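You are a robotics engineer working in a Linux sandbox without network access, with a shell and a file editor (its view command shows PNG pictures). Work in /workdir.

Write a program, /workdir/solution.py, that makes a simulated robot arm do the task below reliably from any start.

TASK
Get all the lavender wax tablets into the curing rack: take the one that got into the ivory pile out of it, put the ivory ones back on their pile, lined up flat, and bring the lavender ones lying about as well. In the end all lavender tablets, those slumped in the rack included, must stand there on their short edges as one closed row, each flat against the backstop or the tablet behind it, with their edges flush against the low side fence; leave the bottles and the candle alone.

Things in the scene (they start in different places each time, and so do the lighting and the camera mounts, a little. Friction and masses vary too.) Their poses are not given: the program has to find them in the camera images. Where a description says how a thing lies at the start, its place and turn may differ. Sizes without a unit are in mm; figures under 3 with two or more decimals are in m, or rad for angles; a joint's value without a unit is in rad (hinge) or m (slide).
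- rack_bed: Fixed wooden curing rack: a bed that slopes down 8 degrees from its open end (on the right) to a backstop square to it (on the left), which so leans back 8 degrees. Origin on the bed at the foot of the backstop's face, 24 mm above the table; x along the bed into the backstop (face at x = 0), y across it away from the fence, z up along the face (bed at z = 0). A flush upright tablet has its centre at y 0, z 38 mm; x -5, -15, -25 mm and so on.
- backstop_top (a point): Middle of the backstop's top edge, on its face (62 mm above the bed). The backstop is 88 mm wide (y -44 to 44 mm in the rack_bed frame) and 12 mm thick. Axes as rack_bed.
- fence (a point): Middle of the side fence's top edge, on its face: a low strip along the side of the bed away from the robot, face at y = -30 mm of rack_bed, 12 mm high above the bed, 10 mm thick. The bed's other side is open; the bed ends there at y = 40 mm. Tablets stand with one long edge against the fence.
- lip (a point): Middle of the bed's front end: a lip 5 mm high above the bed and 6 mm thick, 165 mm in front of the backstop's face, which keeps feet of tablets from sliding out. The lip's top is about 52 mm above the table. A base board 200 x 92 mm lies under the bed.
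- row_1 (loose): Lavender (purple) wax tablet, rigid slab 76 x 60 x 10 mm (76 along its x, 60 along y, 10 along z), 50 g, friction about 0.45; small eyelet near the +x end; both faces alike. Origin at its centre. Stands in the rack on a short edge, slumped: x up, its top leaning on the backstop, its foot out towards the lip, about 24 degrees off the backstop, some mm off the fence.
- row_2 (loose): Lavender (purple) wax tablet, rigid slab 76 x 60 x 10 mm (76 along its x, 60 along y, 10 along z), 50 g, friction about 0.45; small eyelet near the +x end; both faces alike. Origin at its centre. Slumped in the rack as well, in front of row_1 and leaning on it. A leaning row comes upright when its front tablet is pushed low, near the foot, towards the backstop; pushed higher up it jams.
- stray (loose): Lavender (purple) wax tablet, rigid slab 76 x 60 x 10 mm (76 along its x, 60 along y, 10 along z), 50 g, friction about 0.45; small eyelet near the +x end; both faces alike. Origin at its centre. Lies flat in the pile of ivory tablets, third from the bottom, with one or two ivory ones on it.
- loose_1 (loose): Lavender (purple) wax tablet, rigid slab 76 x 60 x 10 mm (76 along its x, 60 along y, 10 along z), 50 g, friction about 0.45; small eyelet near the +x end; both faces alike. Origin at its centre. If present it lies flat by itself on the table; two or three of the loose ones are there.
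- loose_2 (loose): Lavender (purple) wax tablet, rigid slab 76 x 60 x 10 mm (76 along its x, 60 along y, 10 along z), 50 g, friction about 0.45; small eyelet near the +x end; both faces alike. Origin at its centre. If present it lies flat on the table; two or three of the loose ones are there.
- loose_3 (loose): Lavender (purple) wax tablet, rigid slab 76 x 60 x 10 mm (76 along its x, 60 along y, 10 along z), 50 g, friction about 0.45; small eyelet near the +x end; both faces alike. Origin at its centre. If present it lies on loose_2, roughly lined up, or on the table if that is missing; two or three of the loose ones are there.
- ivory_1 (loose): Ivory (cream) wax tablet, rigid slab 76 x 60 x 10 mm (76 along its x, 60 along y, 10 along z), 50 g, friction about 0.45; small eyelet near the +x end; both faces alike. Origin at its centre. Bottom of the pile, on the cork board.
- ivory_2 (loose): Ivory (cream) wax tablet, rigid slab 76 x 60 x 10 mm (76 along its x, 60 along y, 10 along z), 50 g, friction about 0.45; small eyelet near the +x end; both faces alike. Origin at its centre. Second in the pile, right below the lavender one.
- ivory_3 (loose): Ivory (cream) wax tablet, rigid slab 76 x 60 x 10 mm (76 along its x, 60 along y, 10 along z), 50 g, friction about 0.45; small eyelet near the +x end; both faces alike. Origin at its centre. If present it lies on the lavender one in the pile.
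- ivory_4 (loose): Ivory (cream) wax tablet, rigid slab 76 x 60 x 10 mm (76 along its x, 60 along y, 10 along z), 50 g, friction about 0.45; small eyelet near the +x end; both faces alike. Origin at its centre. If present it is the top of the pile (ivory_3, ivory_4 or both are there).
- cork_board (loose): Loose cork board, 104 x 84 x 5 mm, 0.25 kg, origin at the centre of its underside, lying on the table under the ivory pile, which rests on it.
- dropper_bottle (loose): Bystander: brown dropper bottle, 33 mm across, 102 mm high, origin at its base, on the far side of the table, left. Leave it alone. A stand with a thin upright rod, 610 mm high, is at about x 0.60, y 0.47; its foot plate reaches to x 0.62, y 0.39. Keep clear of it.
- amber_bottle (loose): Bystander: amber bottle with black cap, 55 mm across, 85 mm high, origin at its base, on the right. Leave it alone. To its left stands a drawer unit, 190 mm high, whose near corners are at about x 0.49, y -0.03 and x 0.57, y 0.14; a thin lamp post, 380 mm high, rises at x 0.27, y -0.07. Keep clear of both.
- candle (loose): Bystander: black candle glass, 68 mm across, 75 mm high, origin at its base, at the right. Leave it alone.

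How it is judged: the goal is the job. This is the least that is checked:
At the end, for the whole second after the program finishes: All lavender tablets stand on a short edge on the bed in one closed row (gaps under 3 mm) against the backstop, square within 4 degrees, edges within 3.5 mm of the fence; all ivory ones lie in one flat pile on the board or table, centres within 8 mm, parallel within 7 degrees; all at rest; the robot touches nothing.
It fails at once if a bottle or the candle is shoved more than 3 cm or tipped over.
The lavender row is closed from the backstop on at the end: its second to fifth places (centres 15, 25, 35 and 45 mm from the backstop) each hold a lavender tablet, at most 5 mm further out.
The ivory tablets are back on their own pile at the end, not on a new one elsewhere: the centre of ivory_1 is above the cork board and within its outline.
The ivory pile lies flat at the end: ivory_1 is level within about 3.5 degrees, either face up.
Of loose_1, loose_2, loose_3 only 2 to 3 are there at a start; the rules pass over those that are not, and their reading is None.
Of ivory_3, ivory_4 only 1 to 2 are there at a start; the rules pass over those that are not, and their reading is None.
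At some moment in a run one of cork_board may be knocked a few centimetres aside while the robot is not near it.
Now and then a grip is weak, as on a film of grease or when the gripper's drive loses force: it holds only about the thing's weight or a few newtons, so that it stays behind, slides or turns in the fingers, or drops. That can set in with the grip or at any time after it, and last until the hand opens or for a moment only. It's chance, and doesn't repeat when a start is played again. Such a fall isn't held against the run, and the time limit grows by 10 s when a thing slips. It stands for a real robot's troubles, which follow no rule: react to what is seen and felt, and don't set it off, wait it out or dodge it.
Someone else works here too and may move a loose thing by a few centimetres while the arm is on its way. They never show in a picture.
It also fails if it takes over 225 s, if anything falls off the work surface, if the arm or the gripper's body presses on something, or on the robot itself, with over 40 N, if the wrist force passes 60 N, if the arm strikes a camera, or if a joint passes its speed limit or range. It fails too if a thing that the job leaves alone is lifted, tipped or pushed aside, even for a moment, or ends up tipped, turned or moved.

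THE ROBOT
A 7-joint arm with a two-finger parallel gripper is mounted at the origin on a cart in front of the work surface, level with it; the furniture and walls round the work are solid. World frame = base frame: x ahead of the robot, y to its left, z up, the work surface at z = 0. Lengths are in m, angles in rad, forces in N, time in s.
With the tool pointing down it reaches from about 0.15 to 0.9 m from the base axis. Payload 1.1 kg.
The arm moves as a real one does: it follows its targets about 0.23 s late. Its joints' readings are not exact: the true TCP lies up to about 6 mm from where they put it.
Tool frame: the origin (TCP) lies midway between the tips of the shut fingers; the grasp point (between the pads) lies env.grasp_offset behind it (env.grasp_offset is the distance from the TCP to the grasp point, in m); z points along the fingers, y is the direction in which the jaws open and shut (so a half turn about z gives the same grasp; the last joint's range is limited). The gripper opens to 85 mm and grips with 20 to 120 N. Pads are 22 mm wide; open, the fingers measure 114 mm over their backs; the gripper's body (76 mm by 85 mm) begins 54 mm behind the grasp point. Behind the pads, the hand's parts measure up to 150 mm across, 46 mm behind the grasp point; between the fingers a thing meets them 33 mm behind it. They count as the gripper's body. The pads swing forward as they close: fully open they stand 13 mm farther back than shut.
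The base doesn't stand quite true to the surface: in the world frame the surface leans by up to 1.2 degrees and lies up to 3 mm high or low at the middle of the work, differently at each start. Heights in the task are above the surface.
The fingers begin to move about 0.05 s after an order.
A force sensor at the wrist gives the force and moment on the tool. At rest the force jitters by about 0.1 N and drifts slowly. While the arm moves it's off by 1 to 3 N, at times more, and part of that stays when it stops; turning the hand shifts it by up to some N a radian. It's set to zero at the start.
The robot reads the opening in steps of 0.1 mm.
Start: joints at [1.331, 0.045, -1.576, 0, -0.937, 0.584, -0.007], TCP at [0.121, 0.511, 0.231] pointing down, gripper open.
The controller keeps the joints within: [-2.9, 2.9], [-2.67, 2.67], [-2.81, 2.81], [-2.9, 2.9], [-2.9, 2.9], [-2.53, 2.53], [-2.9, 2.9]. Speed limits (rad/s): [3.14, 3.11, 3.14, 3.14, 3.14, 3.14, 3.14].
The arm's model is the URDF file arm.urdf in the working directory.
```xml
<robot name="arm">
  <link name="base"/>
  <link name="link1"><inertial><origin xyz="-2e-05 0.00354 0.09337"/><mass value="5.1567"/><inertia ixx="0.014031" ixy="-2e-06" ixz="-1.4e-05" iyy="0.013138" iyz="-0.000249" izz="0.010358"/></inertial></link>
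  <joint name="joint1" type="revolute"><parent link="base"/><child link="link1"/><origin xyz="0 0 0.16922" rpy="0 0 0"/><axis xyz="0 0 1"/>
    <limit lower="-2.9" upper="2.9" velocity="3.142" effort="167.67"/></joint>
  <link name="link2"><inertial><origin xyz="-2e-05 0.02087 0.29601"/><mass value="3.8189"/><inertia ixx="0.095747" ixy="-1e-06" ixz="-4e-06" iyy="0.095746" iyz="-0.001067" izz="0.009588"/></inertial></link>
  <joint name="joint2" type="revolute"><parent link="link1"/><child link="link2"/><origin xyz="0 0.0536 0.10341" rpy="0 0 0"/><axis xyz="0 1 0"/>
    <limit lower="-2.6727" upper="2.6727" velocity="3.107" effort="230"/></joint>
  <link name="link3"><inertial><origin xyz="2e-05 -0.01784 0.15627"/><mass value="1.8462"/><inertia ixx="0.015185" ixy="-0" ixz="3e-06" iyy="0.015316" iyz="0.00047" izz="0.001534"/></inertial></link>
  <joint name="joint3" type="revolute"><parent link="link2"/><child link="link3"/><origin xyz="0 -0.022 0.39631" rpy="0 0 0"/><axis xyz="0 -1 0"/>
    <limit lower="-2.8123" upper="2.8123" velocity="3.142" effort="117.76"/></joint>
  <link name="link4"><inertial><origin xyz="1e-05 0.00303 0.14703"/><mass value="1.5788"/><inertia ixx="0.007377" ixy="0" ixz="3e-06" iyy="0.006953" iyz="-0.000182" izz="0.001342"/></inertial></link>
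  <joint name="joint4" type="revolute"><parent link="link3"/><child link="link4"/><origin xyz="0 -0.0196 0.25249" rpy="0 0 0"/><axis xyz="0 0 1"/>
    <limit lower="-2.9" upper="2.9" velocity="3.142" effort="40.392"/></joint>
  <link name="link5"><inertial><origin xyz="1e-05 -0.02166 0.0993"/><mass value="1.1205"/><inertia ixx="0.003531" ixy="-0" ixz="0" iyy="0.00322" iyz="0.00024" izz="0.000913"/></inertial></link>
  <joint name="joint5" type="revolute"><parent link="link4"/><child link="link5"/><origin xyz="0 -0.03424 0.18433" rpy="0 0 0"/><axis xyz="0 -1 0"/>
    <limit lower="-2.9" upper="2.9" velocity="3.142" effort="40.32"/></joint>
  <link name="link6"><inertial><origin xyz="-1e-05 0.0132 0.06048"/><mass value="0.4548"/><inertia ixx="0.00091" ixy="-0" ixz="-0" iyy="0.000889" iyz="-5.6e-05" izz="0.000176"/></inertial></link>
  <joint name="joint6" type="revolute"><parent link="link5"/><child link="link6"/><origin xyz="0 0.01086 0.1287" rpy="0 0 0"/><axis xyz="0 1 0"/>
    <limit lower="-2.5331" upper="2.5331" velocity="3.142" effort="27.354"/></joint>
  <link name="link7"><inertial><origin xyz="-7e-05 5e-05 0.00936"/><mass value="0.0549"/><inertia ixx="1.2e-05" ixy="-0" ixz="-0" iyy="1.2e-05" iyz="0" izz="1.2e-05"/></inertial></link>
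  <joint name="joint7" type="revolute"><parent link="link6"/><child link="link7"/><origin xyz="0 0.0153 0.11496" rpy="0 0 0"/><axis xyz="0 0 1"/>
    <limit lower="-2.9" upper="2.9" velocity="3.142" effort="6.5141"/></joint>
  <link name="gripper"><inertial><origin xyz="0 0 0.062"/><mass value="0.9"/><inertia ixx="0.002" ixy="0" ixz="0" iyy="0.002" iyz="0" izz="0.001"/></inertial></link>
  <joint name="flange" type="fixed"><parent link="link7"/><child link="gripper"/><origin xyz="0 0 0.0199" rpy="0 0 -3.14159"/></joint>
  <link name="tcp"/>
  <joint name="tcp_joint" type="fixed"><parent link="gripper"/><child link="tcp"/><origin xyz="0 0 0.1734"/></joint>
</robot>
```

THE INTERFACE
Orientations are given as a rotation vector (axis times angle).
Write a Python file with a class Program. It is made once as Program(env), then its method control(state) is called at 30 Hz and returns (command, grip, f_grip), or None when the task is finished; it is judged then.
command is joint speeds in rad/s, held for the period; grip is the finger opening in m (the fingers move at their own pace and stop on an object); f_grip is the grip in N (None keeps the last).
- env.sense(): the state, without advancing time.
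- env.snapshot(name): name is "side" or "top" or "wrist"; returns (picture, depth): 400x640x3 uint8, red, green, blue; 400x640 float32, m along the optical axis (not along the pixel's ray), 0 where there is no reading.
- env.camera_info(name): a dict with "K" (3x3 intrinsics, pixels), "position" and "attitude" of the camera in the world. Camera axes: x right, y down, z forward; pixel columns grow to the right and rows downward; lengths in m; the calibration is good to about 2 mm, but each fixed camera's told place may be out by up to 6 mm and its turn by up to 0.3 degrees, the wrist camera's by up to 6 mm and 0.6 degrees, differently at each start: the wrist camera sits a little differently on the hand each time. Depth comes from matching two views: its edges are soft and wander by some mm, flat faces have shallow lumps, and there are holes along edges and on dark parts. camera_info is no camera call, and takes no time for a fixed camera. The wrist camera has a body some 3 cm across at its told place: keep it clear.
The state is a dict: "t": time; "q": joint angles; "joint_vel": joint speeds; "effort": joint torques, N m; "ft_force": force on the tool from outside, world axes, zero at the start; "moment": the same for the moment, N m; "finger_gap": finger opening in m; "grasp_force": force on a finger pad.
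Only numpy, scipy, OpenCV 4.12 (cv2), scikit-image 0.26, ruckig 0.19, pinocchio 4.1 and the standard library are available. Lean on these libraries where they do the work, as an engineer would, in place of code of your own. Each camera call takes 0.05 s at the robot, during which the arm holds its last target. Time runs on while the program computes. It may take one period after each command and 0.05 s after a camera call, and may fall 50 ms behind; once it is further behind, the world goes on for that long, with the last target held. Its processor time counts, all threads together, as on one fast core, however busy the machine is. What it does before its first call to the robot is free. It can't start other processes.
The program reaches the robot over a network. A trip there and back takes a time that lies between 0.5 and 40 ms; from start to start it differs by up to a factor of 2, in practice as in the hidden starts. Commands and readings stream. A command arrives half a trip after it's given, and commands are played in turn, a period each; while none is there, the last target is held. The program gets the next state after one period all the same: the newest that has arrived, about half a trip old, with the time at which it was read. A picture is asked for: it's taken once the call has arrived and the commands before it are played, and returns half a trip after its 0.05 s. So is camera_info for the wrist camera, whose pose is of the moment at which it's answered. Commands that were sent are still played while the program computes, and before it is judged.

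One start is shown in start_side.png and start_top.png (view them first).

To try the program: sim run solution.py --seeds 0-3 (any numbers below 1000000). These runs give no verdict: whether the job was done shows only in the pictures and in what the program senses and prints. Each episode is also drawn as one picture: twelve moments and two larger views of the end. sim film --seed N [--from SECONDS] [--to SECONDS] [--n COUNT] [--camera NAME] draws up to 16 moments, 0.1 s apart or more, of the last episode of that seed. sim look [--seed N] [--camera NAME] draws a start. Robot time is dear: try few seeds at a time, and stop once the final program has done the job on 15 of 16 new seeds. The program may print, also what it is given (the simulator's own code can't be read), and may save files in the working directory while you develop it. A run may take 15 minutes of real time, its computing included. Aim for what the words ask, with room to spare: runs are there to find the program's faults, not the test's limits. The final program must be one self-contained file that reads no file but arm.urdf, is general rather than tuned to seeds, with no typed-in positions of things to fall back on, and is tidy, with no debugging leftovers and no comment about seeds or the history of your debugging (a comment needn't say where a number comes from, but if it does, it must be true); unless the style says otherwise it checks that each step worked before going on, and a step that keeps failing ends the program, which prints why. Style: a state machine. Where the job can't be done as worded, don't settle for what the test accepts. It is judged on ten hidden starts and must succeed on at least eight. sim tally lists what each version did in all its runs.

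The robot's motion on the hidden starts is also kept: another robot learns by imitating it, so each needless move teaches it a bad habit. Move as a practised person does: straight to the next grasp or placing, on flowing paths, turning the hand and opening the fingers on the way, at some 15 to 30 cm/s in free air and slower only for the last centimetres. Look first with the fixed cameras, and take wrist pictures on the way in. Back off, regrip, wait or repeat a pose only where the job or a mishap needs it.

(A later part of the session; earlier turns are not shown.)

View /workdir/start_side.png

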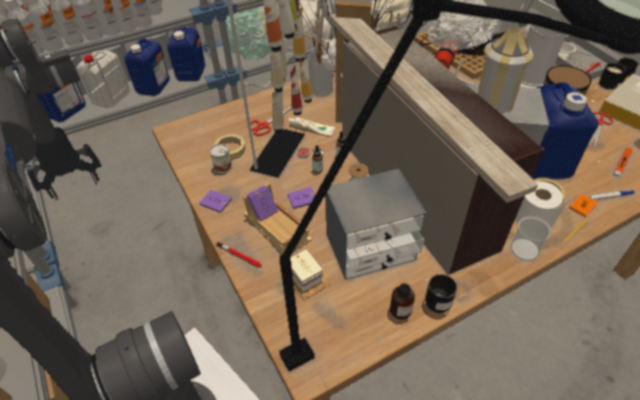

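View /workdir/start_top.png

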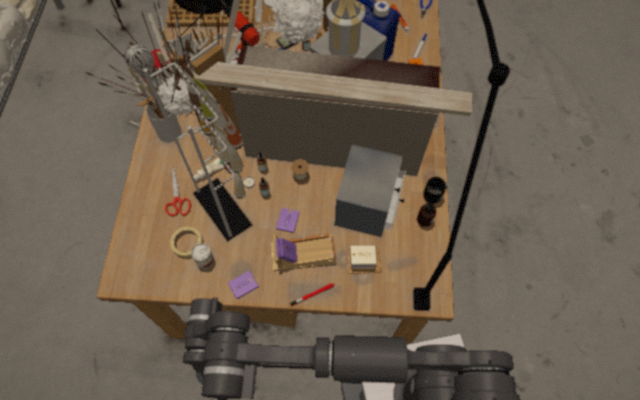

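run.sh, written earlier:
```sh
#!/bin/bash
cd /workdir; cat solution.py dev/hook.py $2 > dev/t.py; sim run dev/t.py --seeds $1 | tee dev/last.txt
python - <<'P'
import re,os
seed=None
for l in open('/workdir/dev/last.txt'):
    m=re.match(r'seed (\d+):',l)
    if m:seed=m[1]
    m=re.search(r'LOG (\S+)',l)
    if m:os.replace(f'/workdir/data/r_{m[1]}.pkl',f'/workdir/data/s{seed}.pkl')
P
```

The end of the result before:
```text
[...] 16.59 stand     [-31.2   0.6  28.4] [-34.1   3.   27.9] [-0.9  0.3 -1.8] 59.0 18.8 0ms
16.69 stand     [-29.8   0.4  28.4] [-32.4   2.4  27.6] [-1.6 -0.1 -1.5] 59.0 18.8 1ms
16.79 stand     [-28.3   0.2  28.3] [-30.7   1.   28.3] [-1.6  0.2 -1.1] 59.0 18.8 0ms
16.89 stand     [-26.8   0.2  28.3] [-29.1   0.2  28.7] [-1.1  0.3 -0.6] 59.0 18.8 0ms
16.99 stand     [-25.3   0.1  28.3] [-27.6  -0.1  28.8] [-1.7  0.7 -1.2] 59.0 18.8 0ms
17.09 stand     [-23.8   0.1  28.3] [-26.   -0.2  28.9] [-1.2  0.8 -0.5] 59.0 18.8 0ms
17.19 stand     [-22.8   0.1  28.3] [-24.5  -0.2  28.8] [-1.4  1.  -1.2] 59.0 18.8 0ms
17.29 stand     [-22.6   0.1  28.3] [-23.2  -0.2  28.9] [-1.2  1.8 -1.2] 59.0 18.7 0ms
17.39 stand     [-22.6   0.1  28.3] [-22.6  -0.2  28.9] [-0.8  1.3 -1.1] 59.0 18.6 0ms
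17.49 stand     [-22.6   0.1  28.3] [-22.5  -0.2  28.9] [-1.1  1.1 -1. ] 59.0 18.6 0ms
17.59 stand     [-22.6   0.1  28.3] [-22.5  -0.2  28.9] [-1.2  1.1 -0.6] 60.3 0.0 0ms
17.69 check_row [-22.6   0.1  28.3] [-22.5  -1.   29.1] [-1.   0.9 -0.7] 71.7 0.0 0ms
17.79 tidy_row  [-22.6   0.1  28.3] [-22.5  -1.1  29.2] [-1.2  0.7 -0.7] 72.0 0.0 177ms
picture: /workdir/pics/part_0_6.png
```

```bash
cd /workdir; cat > dev/v8.py <<'E'
from v3 import *
from scipy.optimize import least_squares
from scipy import signal
t=np.array([l['t'] for l in log]);qc=np.array([l['qc'] for l in log]);q=np.array([l['q'] for l in log])
tt=np.arange(0,23,.002);im=np.full((1400,1800,3),255,np.uint8)
for j in range(7):
    u=np.interp(tt-.03,t+1/30,qc[:,j])-qc[0,j]
    for tau in (.119,.0717):
        a=np.exp(-.002/abs(tau));u=signal.lfilter([1-a],[1,-a],u)
    v=np.gradient(u,.002)
    e=q[:,j]-np.interp(t,tt,u)-qc[0,j];vv=np.interp(t,tt,v)
    y0=100+200*j;cv2.line(im,(0,y0),(1800,y0),(200,200,200))
    for g in(-2,2):cv2.line(im,(0,y0+g*20),(1800,y0+g*20),(230,230,230))
    cv2.polylines(im,[np.int32(np.c_[t*75,y0-np.clip(e*20000,-99,99)])],0,(0,0,255));cv2.polylines(im,[np.int32(np.c_[t*75,y0-np.clip(vv*150,-99,99)])],0,(255,0,0))
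cv2.imwrite('pics/a.png',im)
E
python dev/v8.py
```

View /workdir/pics/a.png

View /workdir/pics/part_0_6.png

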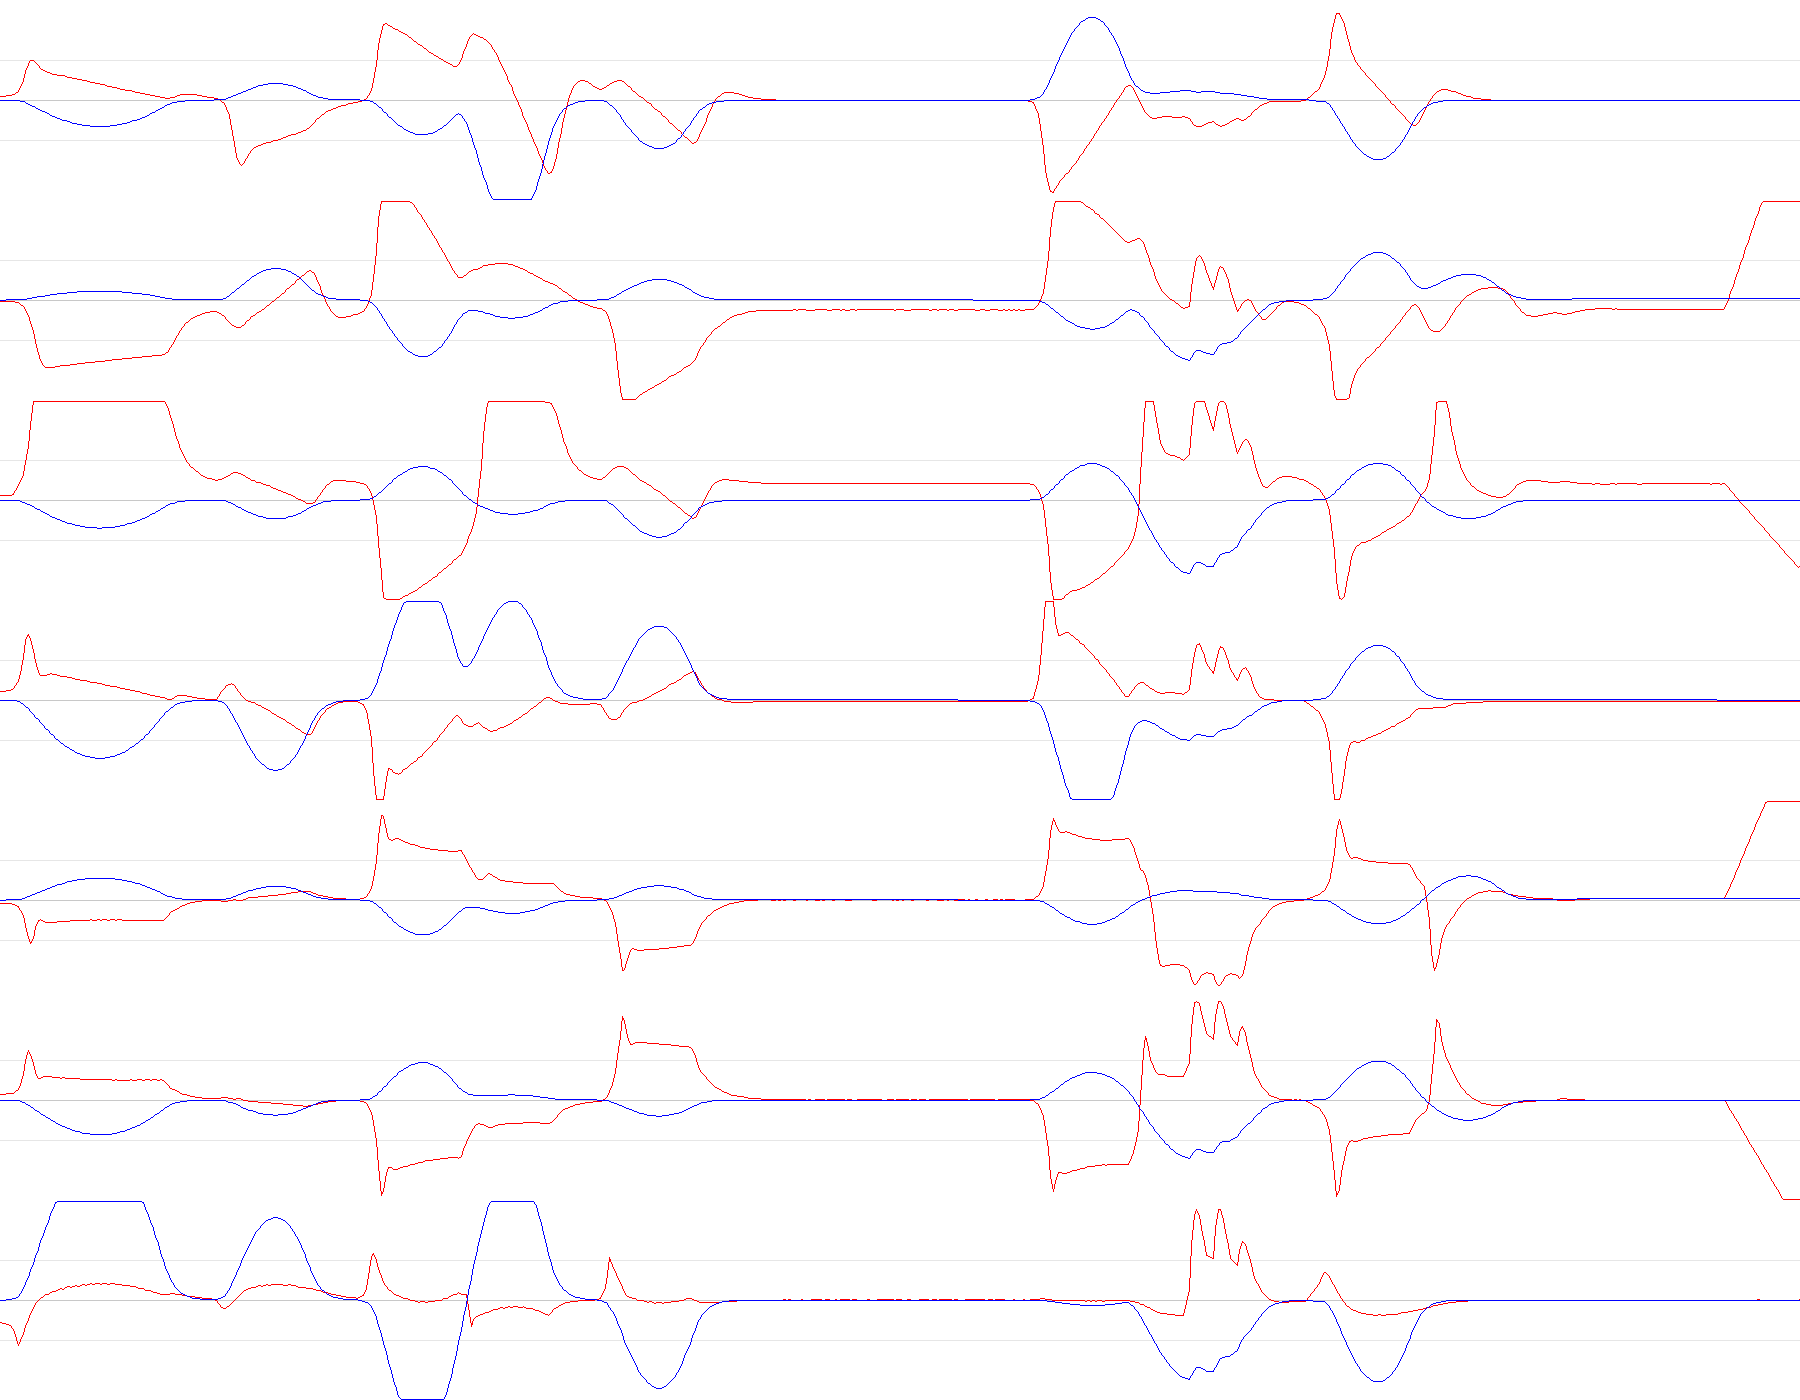

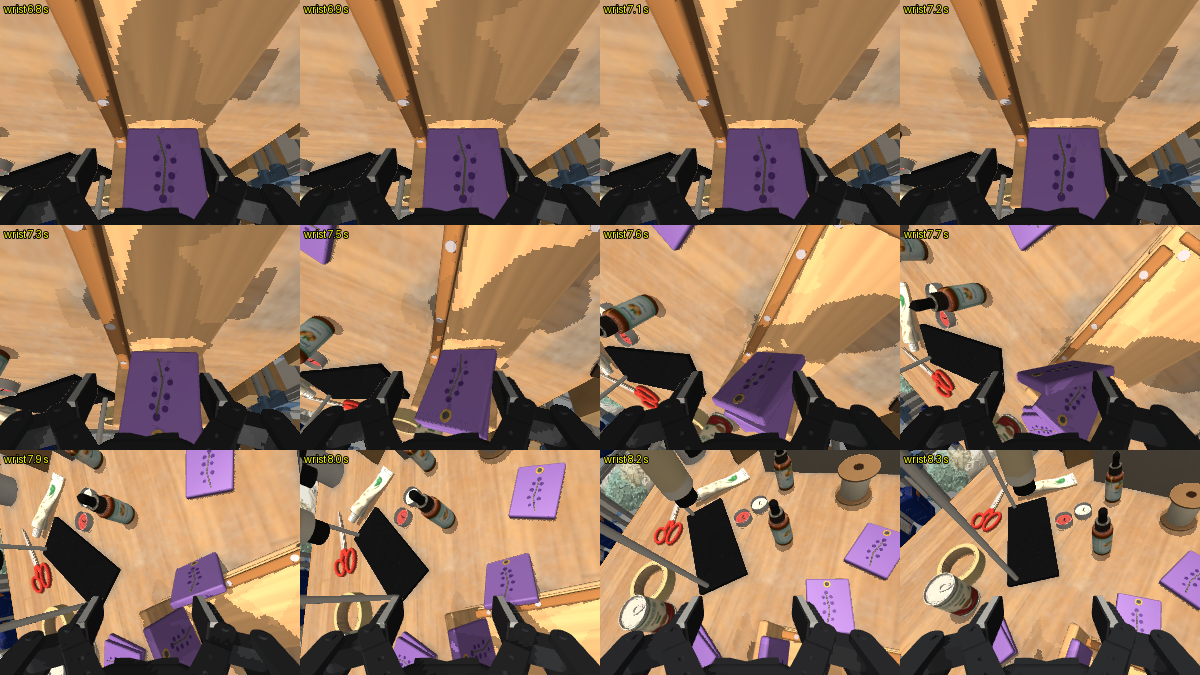

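```bash
cd /workdir; cat > dev/ed.py <<'E'
class Ed:
    def __init__(s): s.s=open('/workdir/solution.py').read()
    def rep(s,a,b):
        assert a in s.s,a
        s.s=s.s.replace(a,b)
    def between(s,a,b,new):
        i=s.s.index(a);j=s.s.index(b,i);s.s=s.s[:i]+new+s.s[j:]
    def save(s): open('/workdir/solution.py','w').write(s.s)
E
PYTHONPATH=dev python - <<'E'
from ed import Ed
e=Ed();rep=e.rep;between=e.between
rep("TCP_SPEED, CREEP_SPEED = 0.28, 0.015","TCP_SPEED, ARRIVAL_SPEED, PUSH_SPEED, CREEP_SPEED = 0.28, 0.04, 0.028, 0.013")
between("        ends = self.clearances(self.frames([head[0]","        return None\n\n    def relax",'''        basis = self.spline_basis(len(head) + count + len(tail), 90)
        checked = np.flatnonzero(basis[:, free].sum(1) > 0.02)
        # Near its ends the path may come as close to things as head and tail do by themselves.
        leaving = basis[checked] @ np.vstack([head, [head[-1]] * (count + len(tail))])
        arriving = basis[checked] @ np.vstack([[tail[0]] * (count + len(head)), tail])
        first_half = (checked < checked.mean())[:, None]
        needed = self.clearances(self.frames(np.where(first_half, leaving, arriving)), obstacles, hand)[0]
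        needed = np.minimum(0.004, needed - 0.002)
        for rise, margin in ((0.03, 0.028), (0.10, 0.035), (0.18, 0.022)):
            lifted = [self.nearby(q, shifted(self.tcp(q), rise * UP)) for q in straight]
            path = basis @ self.relax(np.vstack([head, lifted, tail]), free, obstacles, hand, margin)
            if self.within_limits(path) and np.all(self.clearances(self.frames(path[checked]), obstacles, hand)[0] > needed):
                return path
''')
rep('''    def timed(self, path, creep, end_speed):
        """One posture per period along path, and the TCP's distance to go at each."""''','''    def timed(self, path, slow):
        """One posture per period along path, and the TCP's distance to go at each.

        slow lists (distance, speed): the last stretch of that length goes no faster.
        """''')
between("        speed = np.minimum(np.minimum(TCP_SPEED","        heading =",'''        speed = np.minimum(TCP_SPEED, 0.08 + 7 * gone[1:])
        for distance, limit in slow:
            speed = np.minimum(speed, limit + 4.5 * np.maximum(0, to_go[:-1] - distance))
''')
rep("touch=None, creep=0.0, speed=CREEP_SPEED, gap=None)","touch=None, slow=((0, ARRIVAL_SPEED),), gap=None)")
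rep("The last creep metres go at speed, and end when something pushes back against the direction touch.","The slow stretches end when something pushes back against the direction touch.")
rep("self.arm.timed(path, creep, speed if touch is not None else 0.04)","self.arm.timed(path, slow)")
rep('''to_go[i] < creep and -change @ touch > CONTACT_FORCE:
                self.hold()''','''to_go[i] < max(slow)[0] and -change @ touch > CONTACT_FORCE:
                self.hold(-0.0007 * touch)''')
rep('''                self.hold()
                back = self.arm.tcp(qs[max(0, i - 12)])[:3, 3] - self.tcp()[:3, 3]
                self.way_out = 0.025 * unit(back + 0.002 * UP)
''','''                away = unit(self.forces[-1])
                self.hold(0.004 * away)
                self.way_out = [0.005 * away, 0.015 * away + 0.01 * UP]
''')
rep('''    def hold(self):
        self.q = self.state["q"].copy()
''','''    def hold(self, relief):
        """Stop where the arm is now, less a small step that takes the load off the contact."""
        self.q = self.arm.nearby(self.state["q"].copy(), shifted(self.tcp(), relief))
''')
rep('''        if self.way_out is not None:
            for share in (0.4, 1.0):
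                head.append(self.arm.nearby(head[-1], shifted(here, share * self.way_out)))
''','''        for step in self.way_out:
            head.append(self.arm.nearby(head[-1], shifted(here, step)))
''')
rep("self.way_out = None         # how the hand has to leave the place where it is","self.way_out = []           # offsets along which the hand has to leave the place where it is")
rep("leaving, self.way_out = self.way_out, None","leaving, self.way_out = self.way_out, []")
rep("(leaving is None or to_go[0] - to_go[i] > min(0.03, to_go[0] / 3))","(not leaving or to_go[0] - to_go[i] > min(0.04, to_go[0] / 3))")
rep('''creep + np.array([0.14, 0.08, 0.03]), scene.rack[:3, 0],
                                         creep, 0.025, gap)
        self.way_out = scene.rack[:3, :3] @ [-0.025, 0, 0.025]''','''end - foot + np.array([0.14, 0.08, 0.03]), scene.rack[:3, 0],
                                         [(end - foot - 0.004, PUSH_SPEED), (0.009, CREEP_SPEED)], gap)
        self.leave_rack([-0.008, 0, 0.004], [-0.02, 0, 0.02])''')
rep("        creep = end - foot\n","")
rep("        self.way_out = None\n        yield from self.slide(at(scene.row_foot","        yield from self.slide(at(scene.row_foot")
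rep("touch=-scene.rack[:3, 1], creep=0.008)\n        self.way_out = scene.rack[:3, :3] @ [-0.03, 0.008, 0.02]","touch=-scene.rack[:3, 1], slow=[(0.007, CREEP_SPEED)])\n        self.leave_rack([0, 0.008, 0], [-0.008, 0.012, 0.004], [-0.028, 0.012, 0.018], [-0.042, 0.012, 0.034])")
rep('''    def brake(self''','''    def leave_rack(self, *steps):
        self.way_out = [self.scene.rack[:3, :3] @ step for step in steps]

    def leave_along(self, step):
        self.way_out = [share * step for share in (0.3, 0.65, 1.0)]

    def brake(self''')
rep("self.way_out = 0.035 * back","self.leave_along(0.035 * back)")
rep("self.way_out = (0.022 + 0.008 * grasp.layers) * stack.face[:3, 2]","self.leave_along(0.028 * stack.face[:3, 2])")
rep("self.way_out = scene.rack[:3, :3] @ [-0.028, 0, 0.022]","self.leave_rack([-0.009, 0, 0.006], [-0.021, 0, 0.015], [-0.034, 0, 0.028])")
rep("scene.rack[:3, 0], overrun + 0.004)","scene.rack[:3, 0], [(overrun + 0.003, CREEP_SPEED)])")
rep("-UP, overrun + 0.004, 0.018)","-UP, [(overrun + 0.003, CREEP_SPEED)])")
rep("touch=-UP, creep=1.0)","touch=-UP, slow=[(1.0, CREEP_SPEED)])")
rep("self.way_out = 0.03 * unit(UP - 0.7 * goal[:3, 2])","self.leave_along((0.022 + THICK * load.layers) * unit(UP - 0.7 * goal[:3, 2]))")
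rep("        self.way_out = 0.03 * UP if self.way_out is None and self.tcp()[2, 3] < 0.1 else self.way_out\n","")
rep('''        if self.way_out is not None:
            here, way_out = self.arm.tcp(self.q), self.way_out
            yield from self.slide(shifted(here, way_out), shifted(here, 2 * way_out))
''','''        if self.way_out:
            here = self.arm.tcp(self.q)
            yield from self.slide(*(shifted(here, step) for step in (*self.way_out, 1.5 * self.way_out[-1])))
''')
rep('''        count = max(1, round(-scene.row_foot / THICK))
        tilt = apart(front, scene.slot(count))[1]
        if tilt > np.radians(2.5) or abs(scene.row_foot + count * THICK) > 0.003 or scene.row_side > 0.0022:
            raise Mishap("the row is not closed and flush", "tidy_row")
        scene.row = count
''','''        top = apply(inv(scene.rack) @ front, np.array([-LENGTH / 2, 0, 0]))
        scene.row = max(1, round(-top[0] / THICK))
        tilt = apart(front, scene.slot(scene.row))[1]
        if tilt > np.radians(2.5) or abs(scene.row_foot + scene.row * THICK) > 0.003 or scene.row_side > 0.0022:
            raise Mishap("the row is not closed and flush", "tidy_row")
''')
rep('''        self.q = self.arm.nearby(self.q, grasp.tcp(stack.face))
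        yield from self.settle()
''','''        if np.abs((inv(stack.face) @ self.arm.tcp(self.q) - inv(stack.face) @ grasp.tcp(stack.face))[2, 3]) > 0.0015:
            yield from self.slide(grasp.tcp(stack.face))
            self.leave_along(0.035 * back)
        yield from self.settle()
''')
e.save()
E
time dev/run.sh 6-9
```

```text
seed 6: stopped at 39.74 s: the program stopped with an error, or used up its computing time (39.74 s, 0.23 s of it while the program computed)
  peaks (forces smoothed over 0.04 s; joint_speed as a share of its limit): {'wrist_N': 28.92, 'joint_speed': 0.59}; upsets: ['cork_board knocked at 6.9 s']
  printed:
    Traceback (most recent call last):
      File "/workdir/dev/t.py", line 1531, in control
        _pk.dump(dict(log=s.log,pics=s.pics,ev=s.ev,base=s.arm.base,relief=sc.relief,standing=sc.standing),open(f'data/r_{tag}.pkl','wb'))
        ~~~~~~~~^^^^^^^^^^^^^^^^^^^^^^^^^^^^^^^^^^^^^^^^^^^^^^^^^^^^^^^^^^^^^^^^^^^^^^^^^^^^^^^^^^^^^^^^^^^^^^^^^^^^^^^^^^^^^^^^^^^^^^^^^^
    OSError: [Errno 27] File too large
          row front [-20.1  -0.   38. ] tilt 0.1
       6.6 s  2 tablets stand in the row
       9.7 s  holding 1 lavender
          row front [-30.2   0.1  38. ] tilt 0.2
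      12.7 s  3 tablets stand in the row
      16.0 s  holding 1 lavender
          row front [-39.9   1.   38. ] tilt 0.1
      19.0 s  4 tablets stand in the row
      21.6 s  holding 1 lavender
          row front [-50.5   0.5  38. ] tilt 0.4
      24.5 s  5 tablets stand in the row
      26.9 s  holding 2 ivory
      31.4 s  holding 1 lavender
          row front [-60.2   0.5  38. ] tilt 0.2
      34.0 s  6 tablets stand in the row
      36.4 s  holding 2 ivory
      38.6 s  4 tablets lie on the pile
      39.6 s  done: 6 lavender in the row, 4 of 4 ivory on the pile
    LOG 49_33_93953
seed 7: stopped at 52.75 s: the program stopped with an error, or used up its computing time (52.75 s, 0.6 s of it while the program computed)
  peaks (forces smoothed over 0.04 s; joint_speed as a share of its limit): {'wrist_N': 30.6, 'joint_speed': 0.61}; upsets: ['cork_board knocked at 11.0 s']
  printed:
    Traceback (most recent call last):
      File "/workdir/dev/t.py", line 1531, in control
        _pk.dump(dict(log=s.log,pics=s.pics,ev=s.ev,base=s.arm.base,relief=sc.relief,standing=sc.standing),open(f'data/r_{tag}.pkl','wb'))
        ~~~~~~~~^^^^^^^^^^^^^^^^^^^^^^^^^^^^^^^^^^^^^^^^^^^^^^^^^^^^^^^^^^^^^^^^^^^^^^^^^^^^^^^^^^^^^^^^^^^^^^^^^^^^^^^^^^^^^^^^^^^^^^^^^^
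    OSError: [Errno 27] File too large
          row front [-20.2   0.1  38. ] tilt 0.2
       6.6 s  2 tablets stand in the row
       9.6 s  holding 1 lavender
      11.6 s  stand: the hand met something
      16.9 s  holding 1 lavender
      17.6 s  stand: the tablet slipped out of the hand
      20.5 s  holding 1 lavender
          row front [-29.9   0.4  38.1] tilt 0.3
      23.2 s  3 tablets stand in the row
      26.1 s  holding 1 lavender
          row front [-40.    0.1  38.1] tilt 0.4
      29.2 s  4 tablets stand in the row
      32.1 s  holding 1 lavender
          row front [-51.6   1.4  38.1] tilt 0.7
      35.2 s  5 tablets stand in the row
      38.1 s  holding 2 ivory
      40.6 s  lay_aside: what was laid down is not all there
      44.0 s  holding 1 lavender
          row front [-60.2   0.5  38. ] tilt 0.4
      46.9 s  6 tablets stand in the row
      49.4 s  holding 2 ivory
      51.6 s  4 tablets lie on the pile
      52.6 s  done: 6 lavender in the row, 4 of 4 ivory on the pile
    LOG 48_32_94851
seed 8: stopped at 44.23 s: the program stopped with an error, or used up its computing time (44.23 s, 0.74 s of it while the program computed)
  peaks (forces smoothed over 0.04 s; joint_speed as a share of its limit): {'wrist_N': 29.14, 'joint_speed': 0.57}; upsets: ['cork_board knocked at 24.6 s']
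  printed:
    Traceback (most recent call last):
      File "/workdir/dev/t.py", line 1531, in control
        _pk.dump(dict(log=s.log,pics=s.pics,ev=s.ev,base=s.arm.base,relief=sc.relief,standing=sc.standing),open(f'data/r_{tag}.pkl','wb'))
        ~~~~~~~~^^^^^^^^^^^^^^^^^^^^^^^^^^^^^^^^^^^^^^^^^^^^^^^^^^^^^^^^^^^^^^^^^^^^^^^^^^^^^^^^^^^^^^^^^^^^^^^^^^^^^^^^^^^^^^^^^^^^^^^^^^
    OSError: [Errno 27] File too large
          row front [-20.1   0.   38. ] tilt 0.0
       6.6 s  2 tablets stand in the row
       9.3 s  holding 1 lavender
          row front [-30.1   1.5  38. ] tilt 0.1
      12.2 s  3 tablets stand in the row
      15.0 s  holding 1 lavender
          row front [-39.9   0.9  38. ] tilt 0.1
      17.8 s  4 tablets stand in the row
      20.3 s  holding 1 ivory
      23.6 s  lay_aside: what was laid down is not all there
      26.5 s  pick: the tablet is not in view
      29.9 s  holding 1 lavender
          row front [-49.9   0.5  38. ] tilt 0.1
      32.7 s  5 tablets stand in the row
      35.3 s  pick: the tablet is not in view
      39.4 s  holding 2 ivory
      43.0 s  2 tablets lie on the pile
      44.1 s  done: 5 lavender in the row, 2 of 3 ivory on the pile
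    LOG 46_33_95101
seed 9: stopped at 39.80 s: the program stopped with an error, or used up its computing time (39.8 s, 0.32 s of it while the program computed)
  peaks (forces smoothed over 0.04 s; joint_speed as a share of its limit): {'wrist_N': 26.43, 'joint_speed': 0.61}; upsets: ['loose_1 was moved 22 mm at 2.3 s']
  printed:
    Traceback (most recent call last):
      File "/workdir/dev/t.py", line 1531, in control
        _pk.dump(dict(log=s.log,pics=s.pics,ev=s.ev,base=s.arm.base,relief=sc.relief,standing=sc.standing),open(f'data/r_{tag}.pkl','wb'))
        ~~~~~~~~^^^^^^^^^^^^^^^^^^^^^^^^^^^^^^^^^^^^^^^^^^^^^^^^^^^^^^^^^^^^^^^^^^^^^^^^^^^^^^^^^^^^^^^^^^^^^^^^^^^^^^^^^^^^^^^^^^^^^^^^^^
    OSError: [Errno 27] File too large
          row front [-20.2  -0.   38. ] tilt 0.2
       6.5 s  2 tablets stand in the row
       9.2 s  holding 1 lavender
          row front [-29.9   0.4  38. ] tilt 0.1
      12.0 s  3 tablets stand in the row
      14.6 s  holding 1 lavender
          row front [-40.    0.7  38. ] tilt 0.3
      17.5 s  4 tablets stand in the row
      19.1 s  pick: the tablet lies elsewhere
      20.5 s  holding 1 lavender
          row front [-50.4  -0.1  38. ] tilt 0.2
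      23.4 s  5 tablets stand in the row
      25.9 s  holding 2 ivory
      30.8 s  holding 1 lavender
          row front [-60.4   0.1  38. ] tilt 0.1
      33.6 s  6 tablets stand in the row
      36.4 s  holding 2 ivory
      38.7 s  4 tablets lie on the pile
      39.6 s  done: 6 lavender in the row, 4 of 4 ivory on the pile
    LOG 46_37_95101
seed 6 drawn, picture: /workdir/pics/film_33_6.png
seed 7 drawn, picture: /workdir/pics/film_33_7.png
seed 8 drawn, picture: /workdir/pics/film_33_8.png
seed 9 drawn, picture: /workdir/pics/film_33_9.png
4 run

real	6m1.479s
user	0m0.154s
sys	0m0.028s
```

```bash
cd /workdir; wc solution.py; ls -la data/s*; python - <<'E'
s=open('dev/hook.py').read()
s=s.replace("_pk.dump(dict(log=s.log,pics=s.pics,ev=s.ev,base=s.arm.base,relief=sc.relief,standing=sc.standing),open(f'data/r_{tag}.pkl','wb'))","""_os.mkdir(f'data/r_{tag}')
            _pk.dump(dict(log=s.log,n=len(s.pics),ev=s.ev,base=s.arm.base,relief=sc.relief,standing=sc.standing),open(f'data/r_{tag}/log','wb'))
            for i,p in enumerate(s.pics):_pk.dump(p,open(f'data/r_{tag}/{i}','wb'))""")
s=s.replace("{int(_tm.time()*10)%100000}","{_os.urandom(3).hex()}")
s=s.replace("cpu=_tm.process_time()-t)\n        return f","cpu=_tm.process_time()-t,standing=sc.standing,relief=sc.relief,row=sc.row)\n        return f")
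open('dev/hook.py','w').write(s)
s=open('dev/run.sh').read()
s=s.replace("if m:os.replace(f'/workdir/data/r_{m[1]}.pkl',f'/workdir/data/s{seed}.pkl')","if m:os.system(f'rm -rf /workdir/data/s{seed}; mv /workdir/data/r_{m[1]} /workdir/data/s{seed}')")
open('dev/run.sh','w').write(s)
s=open('dev/lg.py').read()
s=s.replace("d=pickle.load(open(f'data/s{k}.pkl','rb'));","d=pickle.load(open(f'data/s{k}/log','rb'));d['pics']=[pickle.load(open(f'data/s{k}/{i}','rb')) for i in range(d['n'])];")
open('dev/lg.py','w').write(s)
E
rm data/s*.pkl; sim film --seed 7 --from 10.2 --to 11.8 --n 12 --camera top;  sim film --seed 8 --from 19.5 --to 43.5 --n 16 --camera wrist
```

View /workdir/pics/film_33_6.png

```text
 1490  8652 73967 solution.py
-rw-r--r-- 1 agent agent 67108864 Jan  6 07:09 data/s6.pkl
-rw-r--r-- 1 agent agent 67108864 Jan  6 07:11 data/s7.pkl
-rw-r--r-- 1 agent agent 67108864 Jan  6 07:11 data/s8.pkl
-rw-r--r-- 1 agent agent 67108864 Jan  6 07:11 data/s9.pkl
picture: /workdir/pics/part_1_7.png
picture: /workdir/pics/part_2_8.png
```

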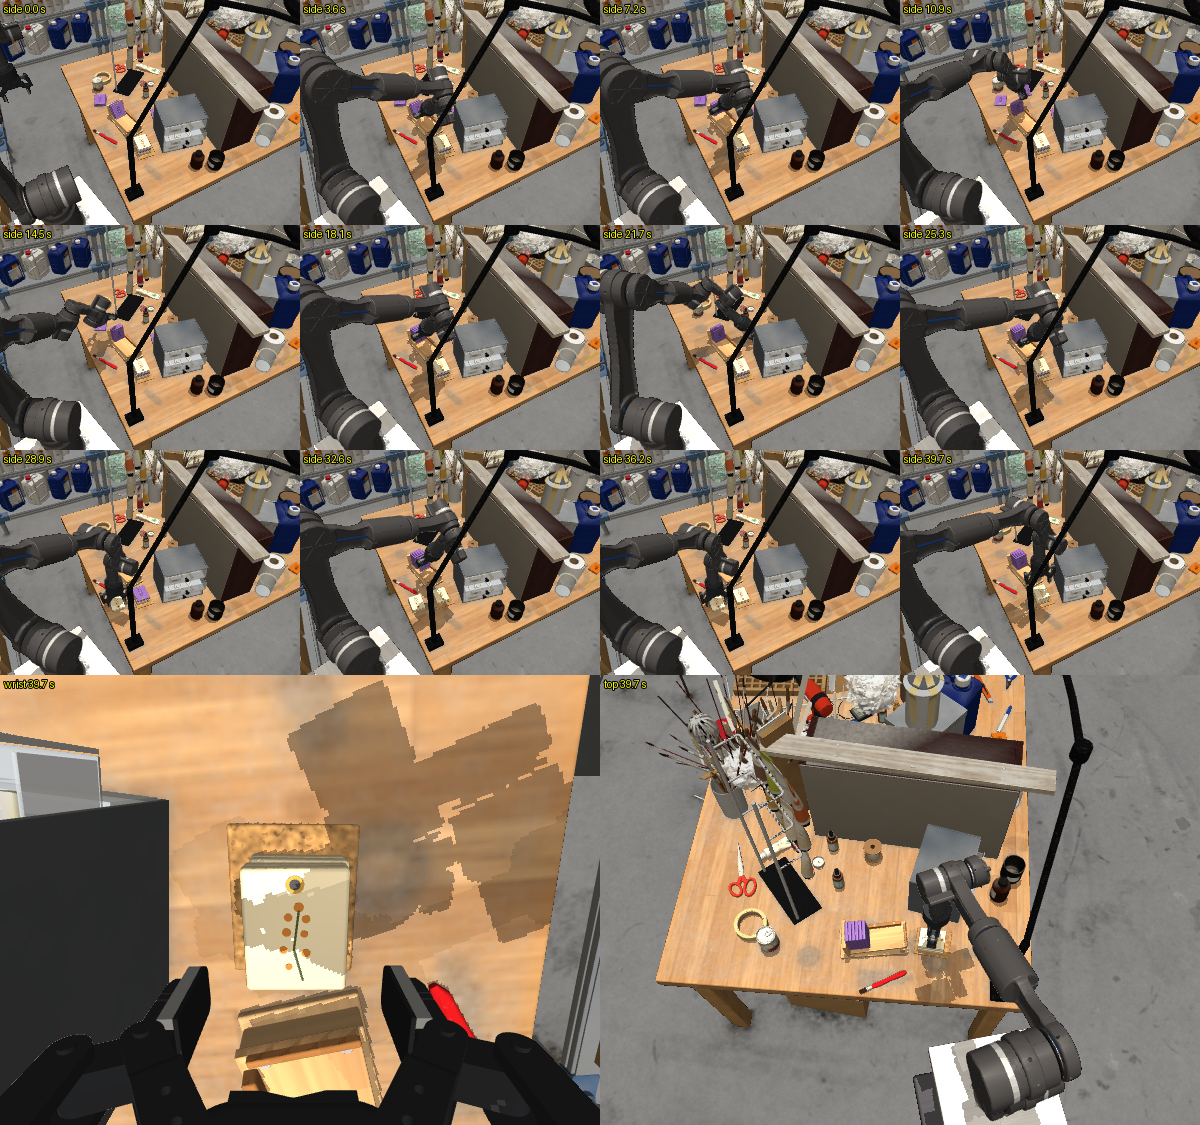

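View /workdir/pics/part_1_7.png

View /workdir/pics/part_2_8.png

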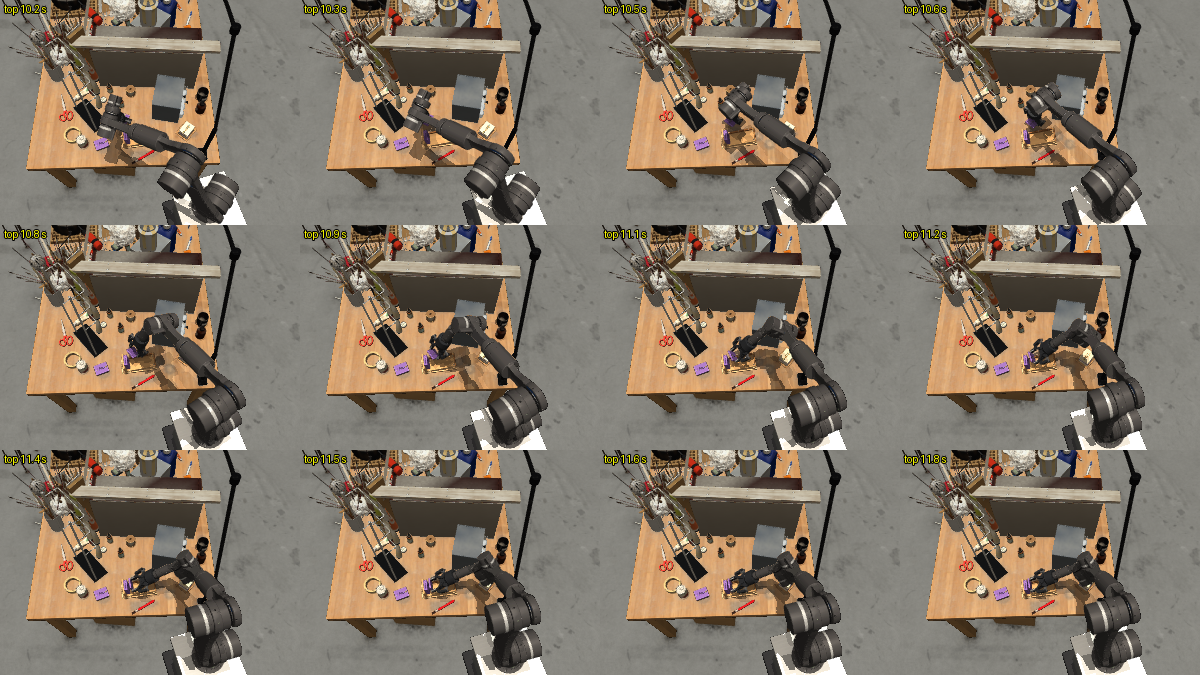

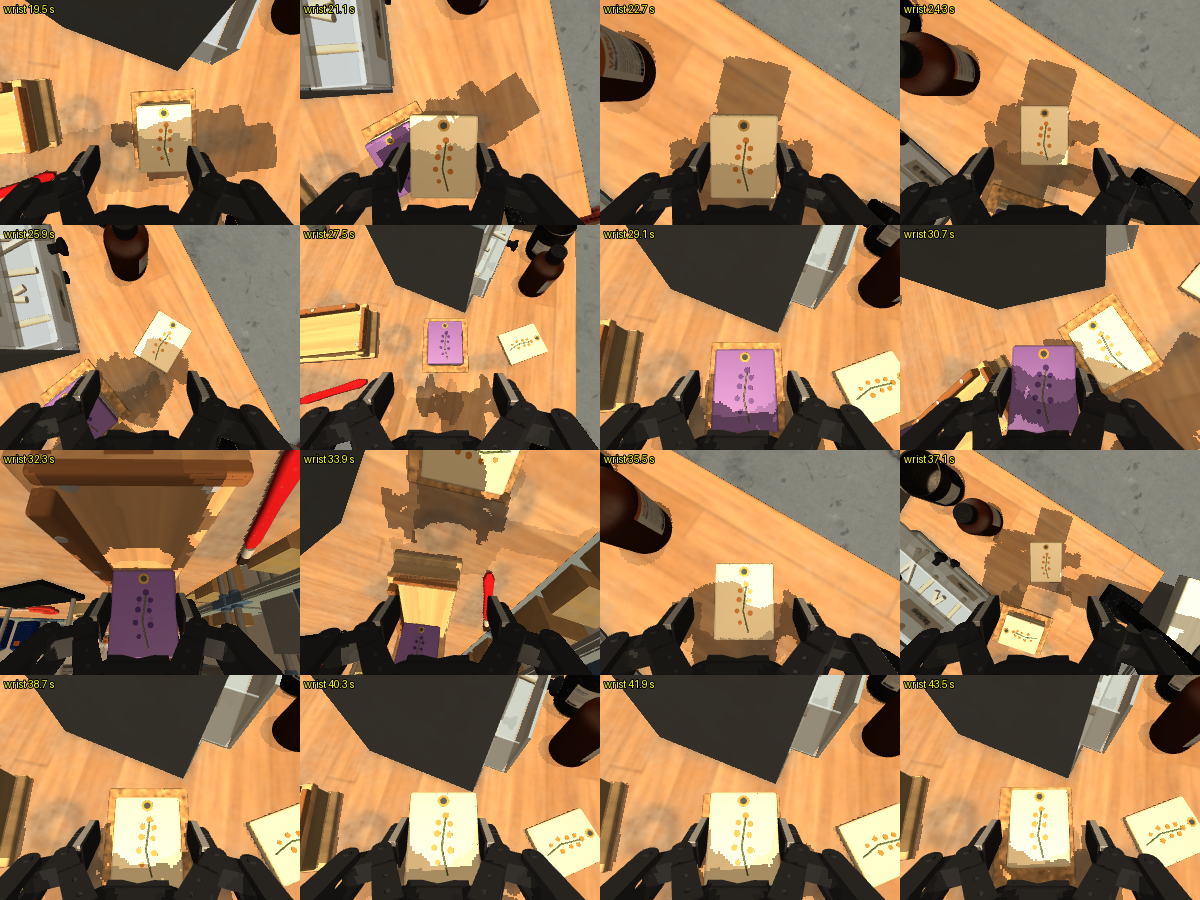

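```bash
cd /workdir; PYTHONPATH=dev python - <<'E'
from ed import Ed
e=Ed();rep=e.rep;between=e.between
rep('''        self.pale = (green > 0.84 * red) & (green > 70) & ~self.lavender
''','''        self.pale = (green > 0.84 * red) & (green > 70) & ~self.lavender
        self.maybe_ivory = (green > 0.74 * red) & (green > 55) & ~self.lavender     # in shadow it looks like wood
''')
between("        pale = view.pale & (view.points[..., 2] > 0.002)","        lying = []",'''        faces = [(face, True) for face in whole_faces(view, view.lavender)]
        faces += [(face, False) for face in whole_faces(view, scene.ivory_mask(view, self.load, anywhere))]
''')
rep('''    def note_faces(self''','''    def ivory_mask(self, view, load, anywhere):
        """Pixels that may show ivory: raised from the table, near a known place of ivory and not the rack's."""
        places = [(stack.face[:2, 3], 0.095, 0.07) for stack in self.stacks if not stack.lavender or stack is self.pile]
        places += [(view.tcp[:2, 3], 0.3, 0.08)] * anywhere
        mask = np.zeros(view.depth.shape, np.uint8)
        for xy, reach, top in places:
            mask |= cv2.inRange(view.points, np.r_[xy - reach, -0.005], np.r_[xy + reach, top])
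        mask = (mask > 0) & view.maybe_ivory & view.valid
        points = view.points[mask]
        mask[mask] = (view.height(points) > 0.007) & ~(self.over_rack(points) & (apply(inv(self.rack), points)[:, 2] < 0.006))
        if load and not load.lavender:
            mask |= view.maybe_ivory & (cv2.inRange(view.points, view.tcp[:3, 3] - 0.06, view.tcp[:3, 3] + 0.06) > 0)
        return mask

    def note_faces(self''')
rep('''            stack = self.nearest_stack(face, lavender, taken)
''','''            if any(plan_distance(stack.face, face) < 0.04 for stack in taken):
                continue
            stack = self.nearest_stack(face, lavender, taken)
''')
rep('''            taken.append(stack)
''','''            taken.append(stack)
            self.stacks = [other for other in self.stacks
                           if other in (stack, self.pile) or plan_distance(other.face, face) > 0.04]
''')
rep("        for _ in range(3):\n            if rest.sum() < 600","        for _ in range(4):\n            if rest.sum() < 600")
rep('''                if filled and -0.005''','''                filled = filled and cv2.countNonZero(cv2.drawContours(np.zeros_like(flat), [outline], 0, 1, -1) & flat) \\
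                    > 0.7 * cv2.contourArea(outline)
                if filled and -0.005''')
e.save()
E
grep -c "" solution.py; time dev/run.sh 7-8
```

```text
1506
seed 7: ran (44.42 s, 0.35 s of it while the program computed)
  peaks (forces smoothed over 0.04 s; joint_speed as a share of its limit): {'wrist_N': 30.96, 'joint_speed': 0.61}; upsets: ['cork_board knocked at 11.0 s']
  printed:
          row front [-19.5   0.3  38. ] tilt 0.8
       6.5 s  2 tablets stand in the row
       9.8 s  holding 1 lavender
          row front [-29.8   0.3  38. ] tilt 0.2
      12.5 s  3 tablets stand in the row
      15.5 s  holding 1 lavender
          row front [-40.1   0.   38. ] tilt 0.2
      18.5 s  4 tablets stand in the row
      21.8 s  holding 1 lavender
          row front [-51.6   1.5  38. ] tilt 0.7
      24.9 s  5 tablets stand in the row
      27.7 s  holding 2 ivory
      30.6 s  pick: the hand met something
      34.0 s  holding 1 lavender
          row front [-60.1   0.5  38. ] tilt 0.2
      36.9 s  6 tablets stand in the row
      39.9 s  holding 2 ivory
      42.0 s  4 tablets lie on the pile
      43.0 s  done: 6 lavender in the row, 4 of 4 ivory on the pile
    LOG 48_32_854522
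seed 8: ran (42.73 s, 0.62 s of it while the program computed)
  peaks (forces smoothed over 0.04 s; joint_speed as a share of its limit): {'wrist_N': 24.29, 'joint_speed': 0.59}; upsets: ['cork_board knocked at 21.9 s']
  printed:
          row front [-20.3   0.2  38. ] tilt 0.2
       6.6 s  2 tablets stand in the row
       8.9 s  holding 1 lavender
      14.4 s  holding 1 lavender
          row front [-30.    0.4  38. ] tilt 0.1
      17.5 s  3 tablets stand in the row
      20.2 s  holding 1 lavender
          row front [-40.7  -0.1  38. ] tilt 0.3
      23.0 s  4 tablets stand in the row
      24.7 s  pick: the tablet lies elsewhere
      26.3 s  holding 1 ivory
      32.3 s  holding 1 lavender
          row front [-49.9   0.9  38. ] tilt 0.1
      35.1 s  5 tablets stand in the row
      38.1 s  holding 1 ivory
      40.3 s  3 tablets lie on the pile
      41.2 s  done: 5 lavender in the row, 3 of 3 ivory on the pile
    LOG 46_33_36b8d7
seed 7 drawn, picture: /workdir/pics/film_35_7.png
seed 8 drawn, picture: /workdir/pics/film_35_8.png
2 run

real	3m42.098s
user	0m0.110s
sys	0m0.048s
```

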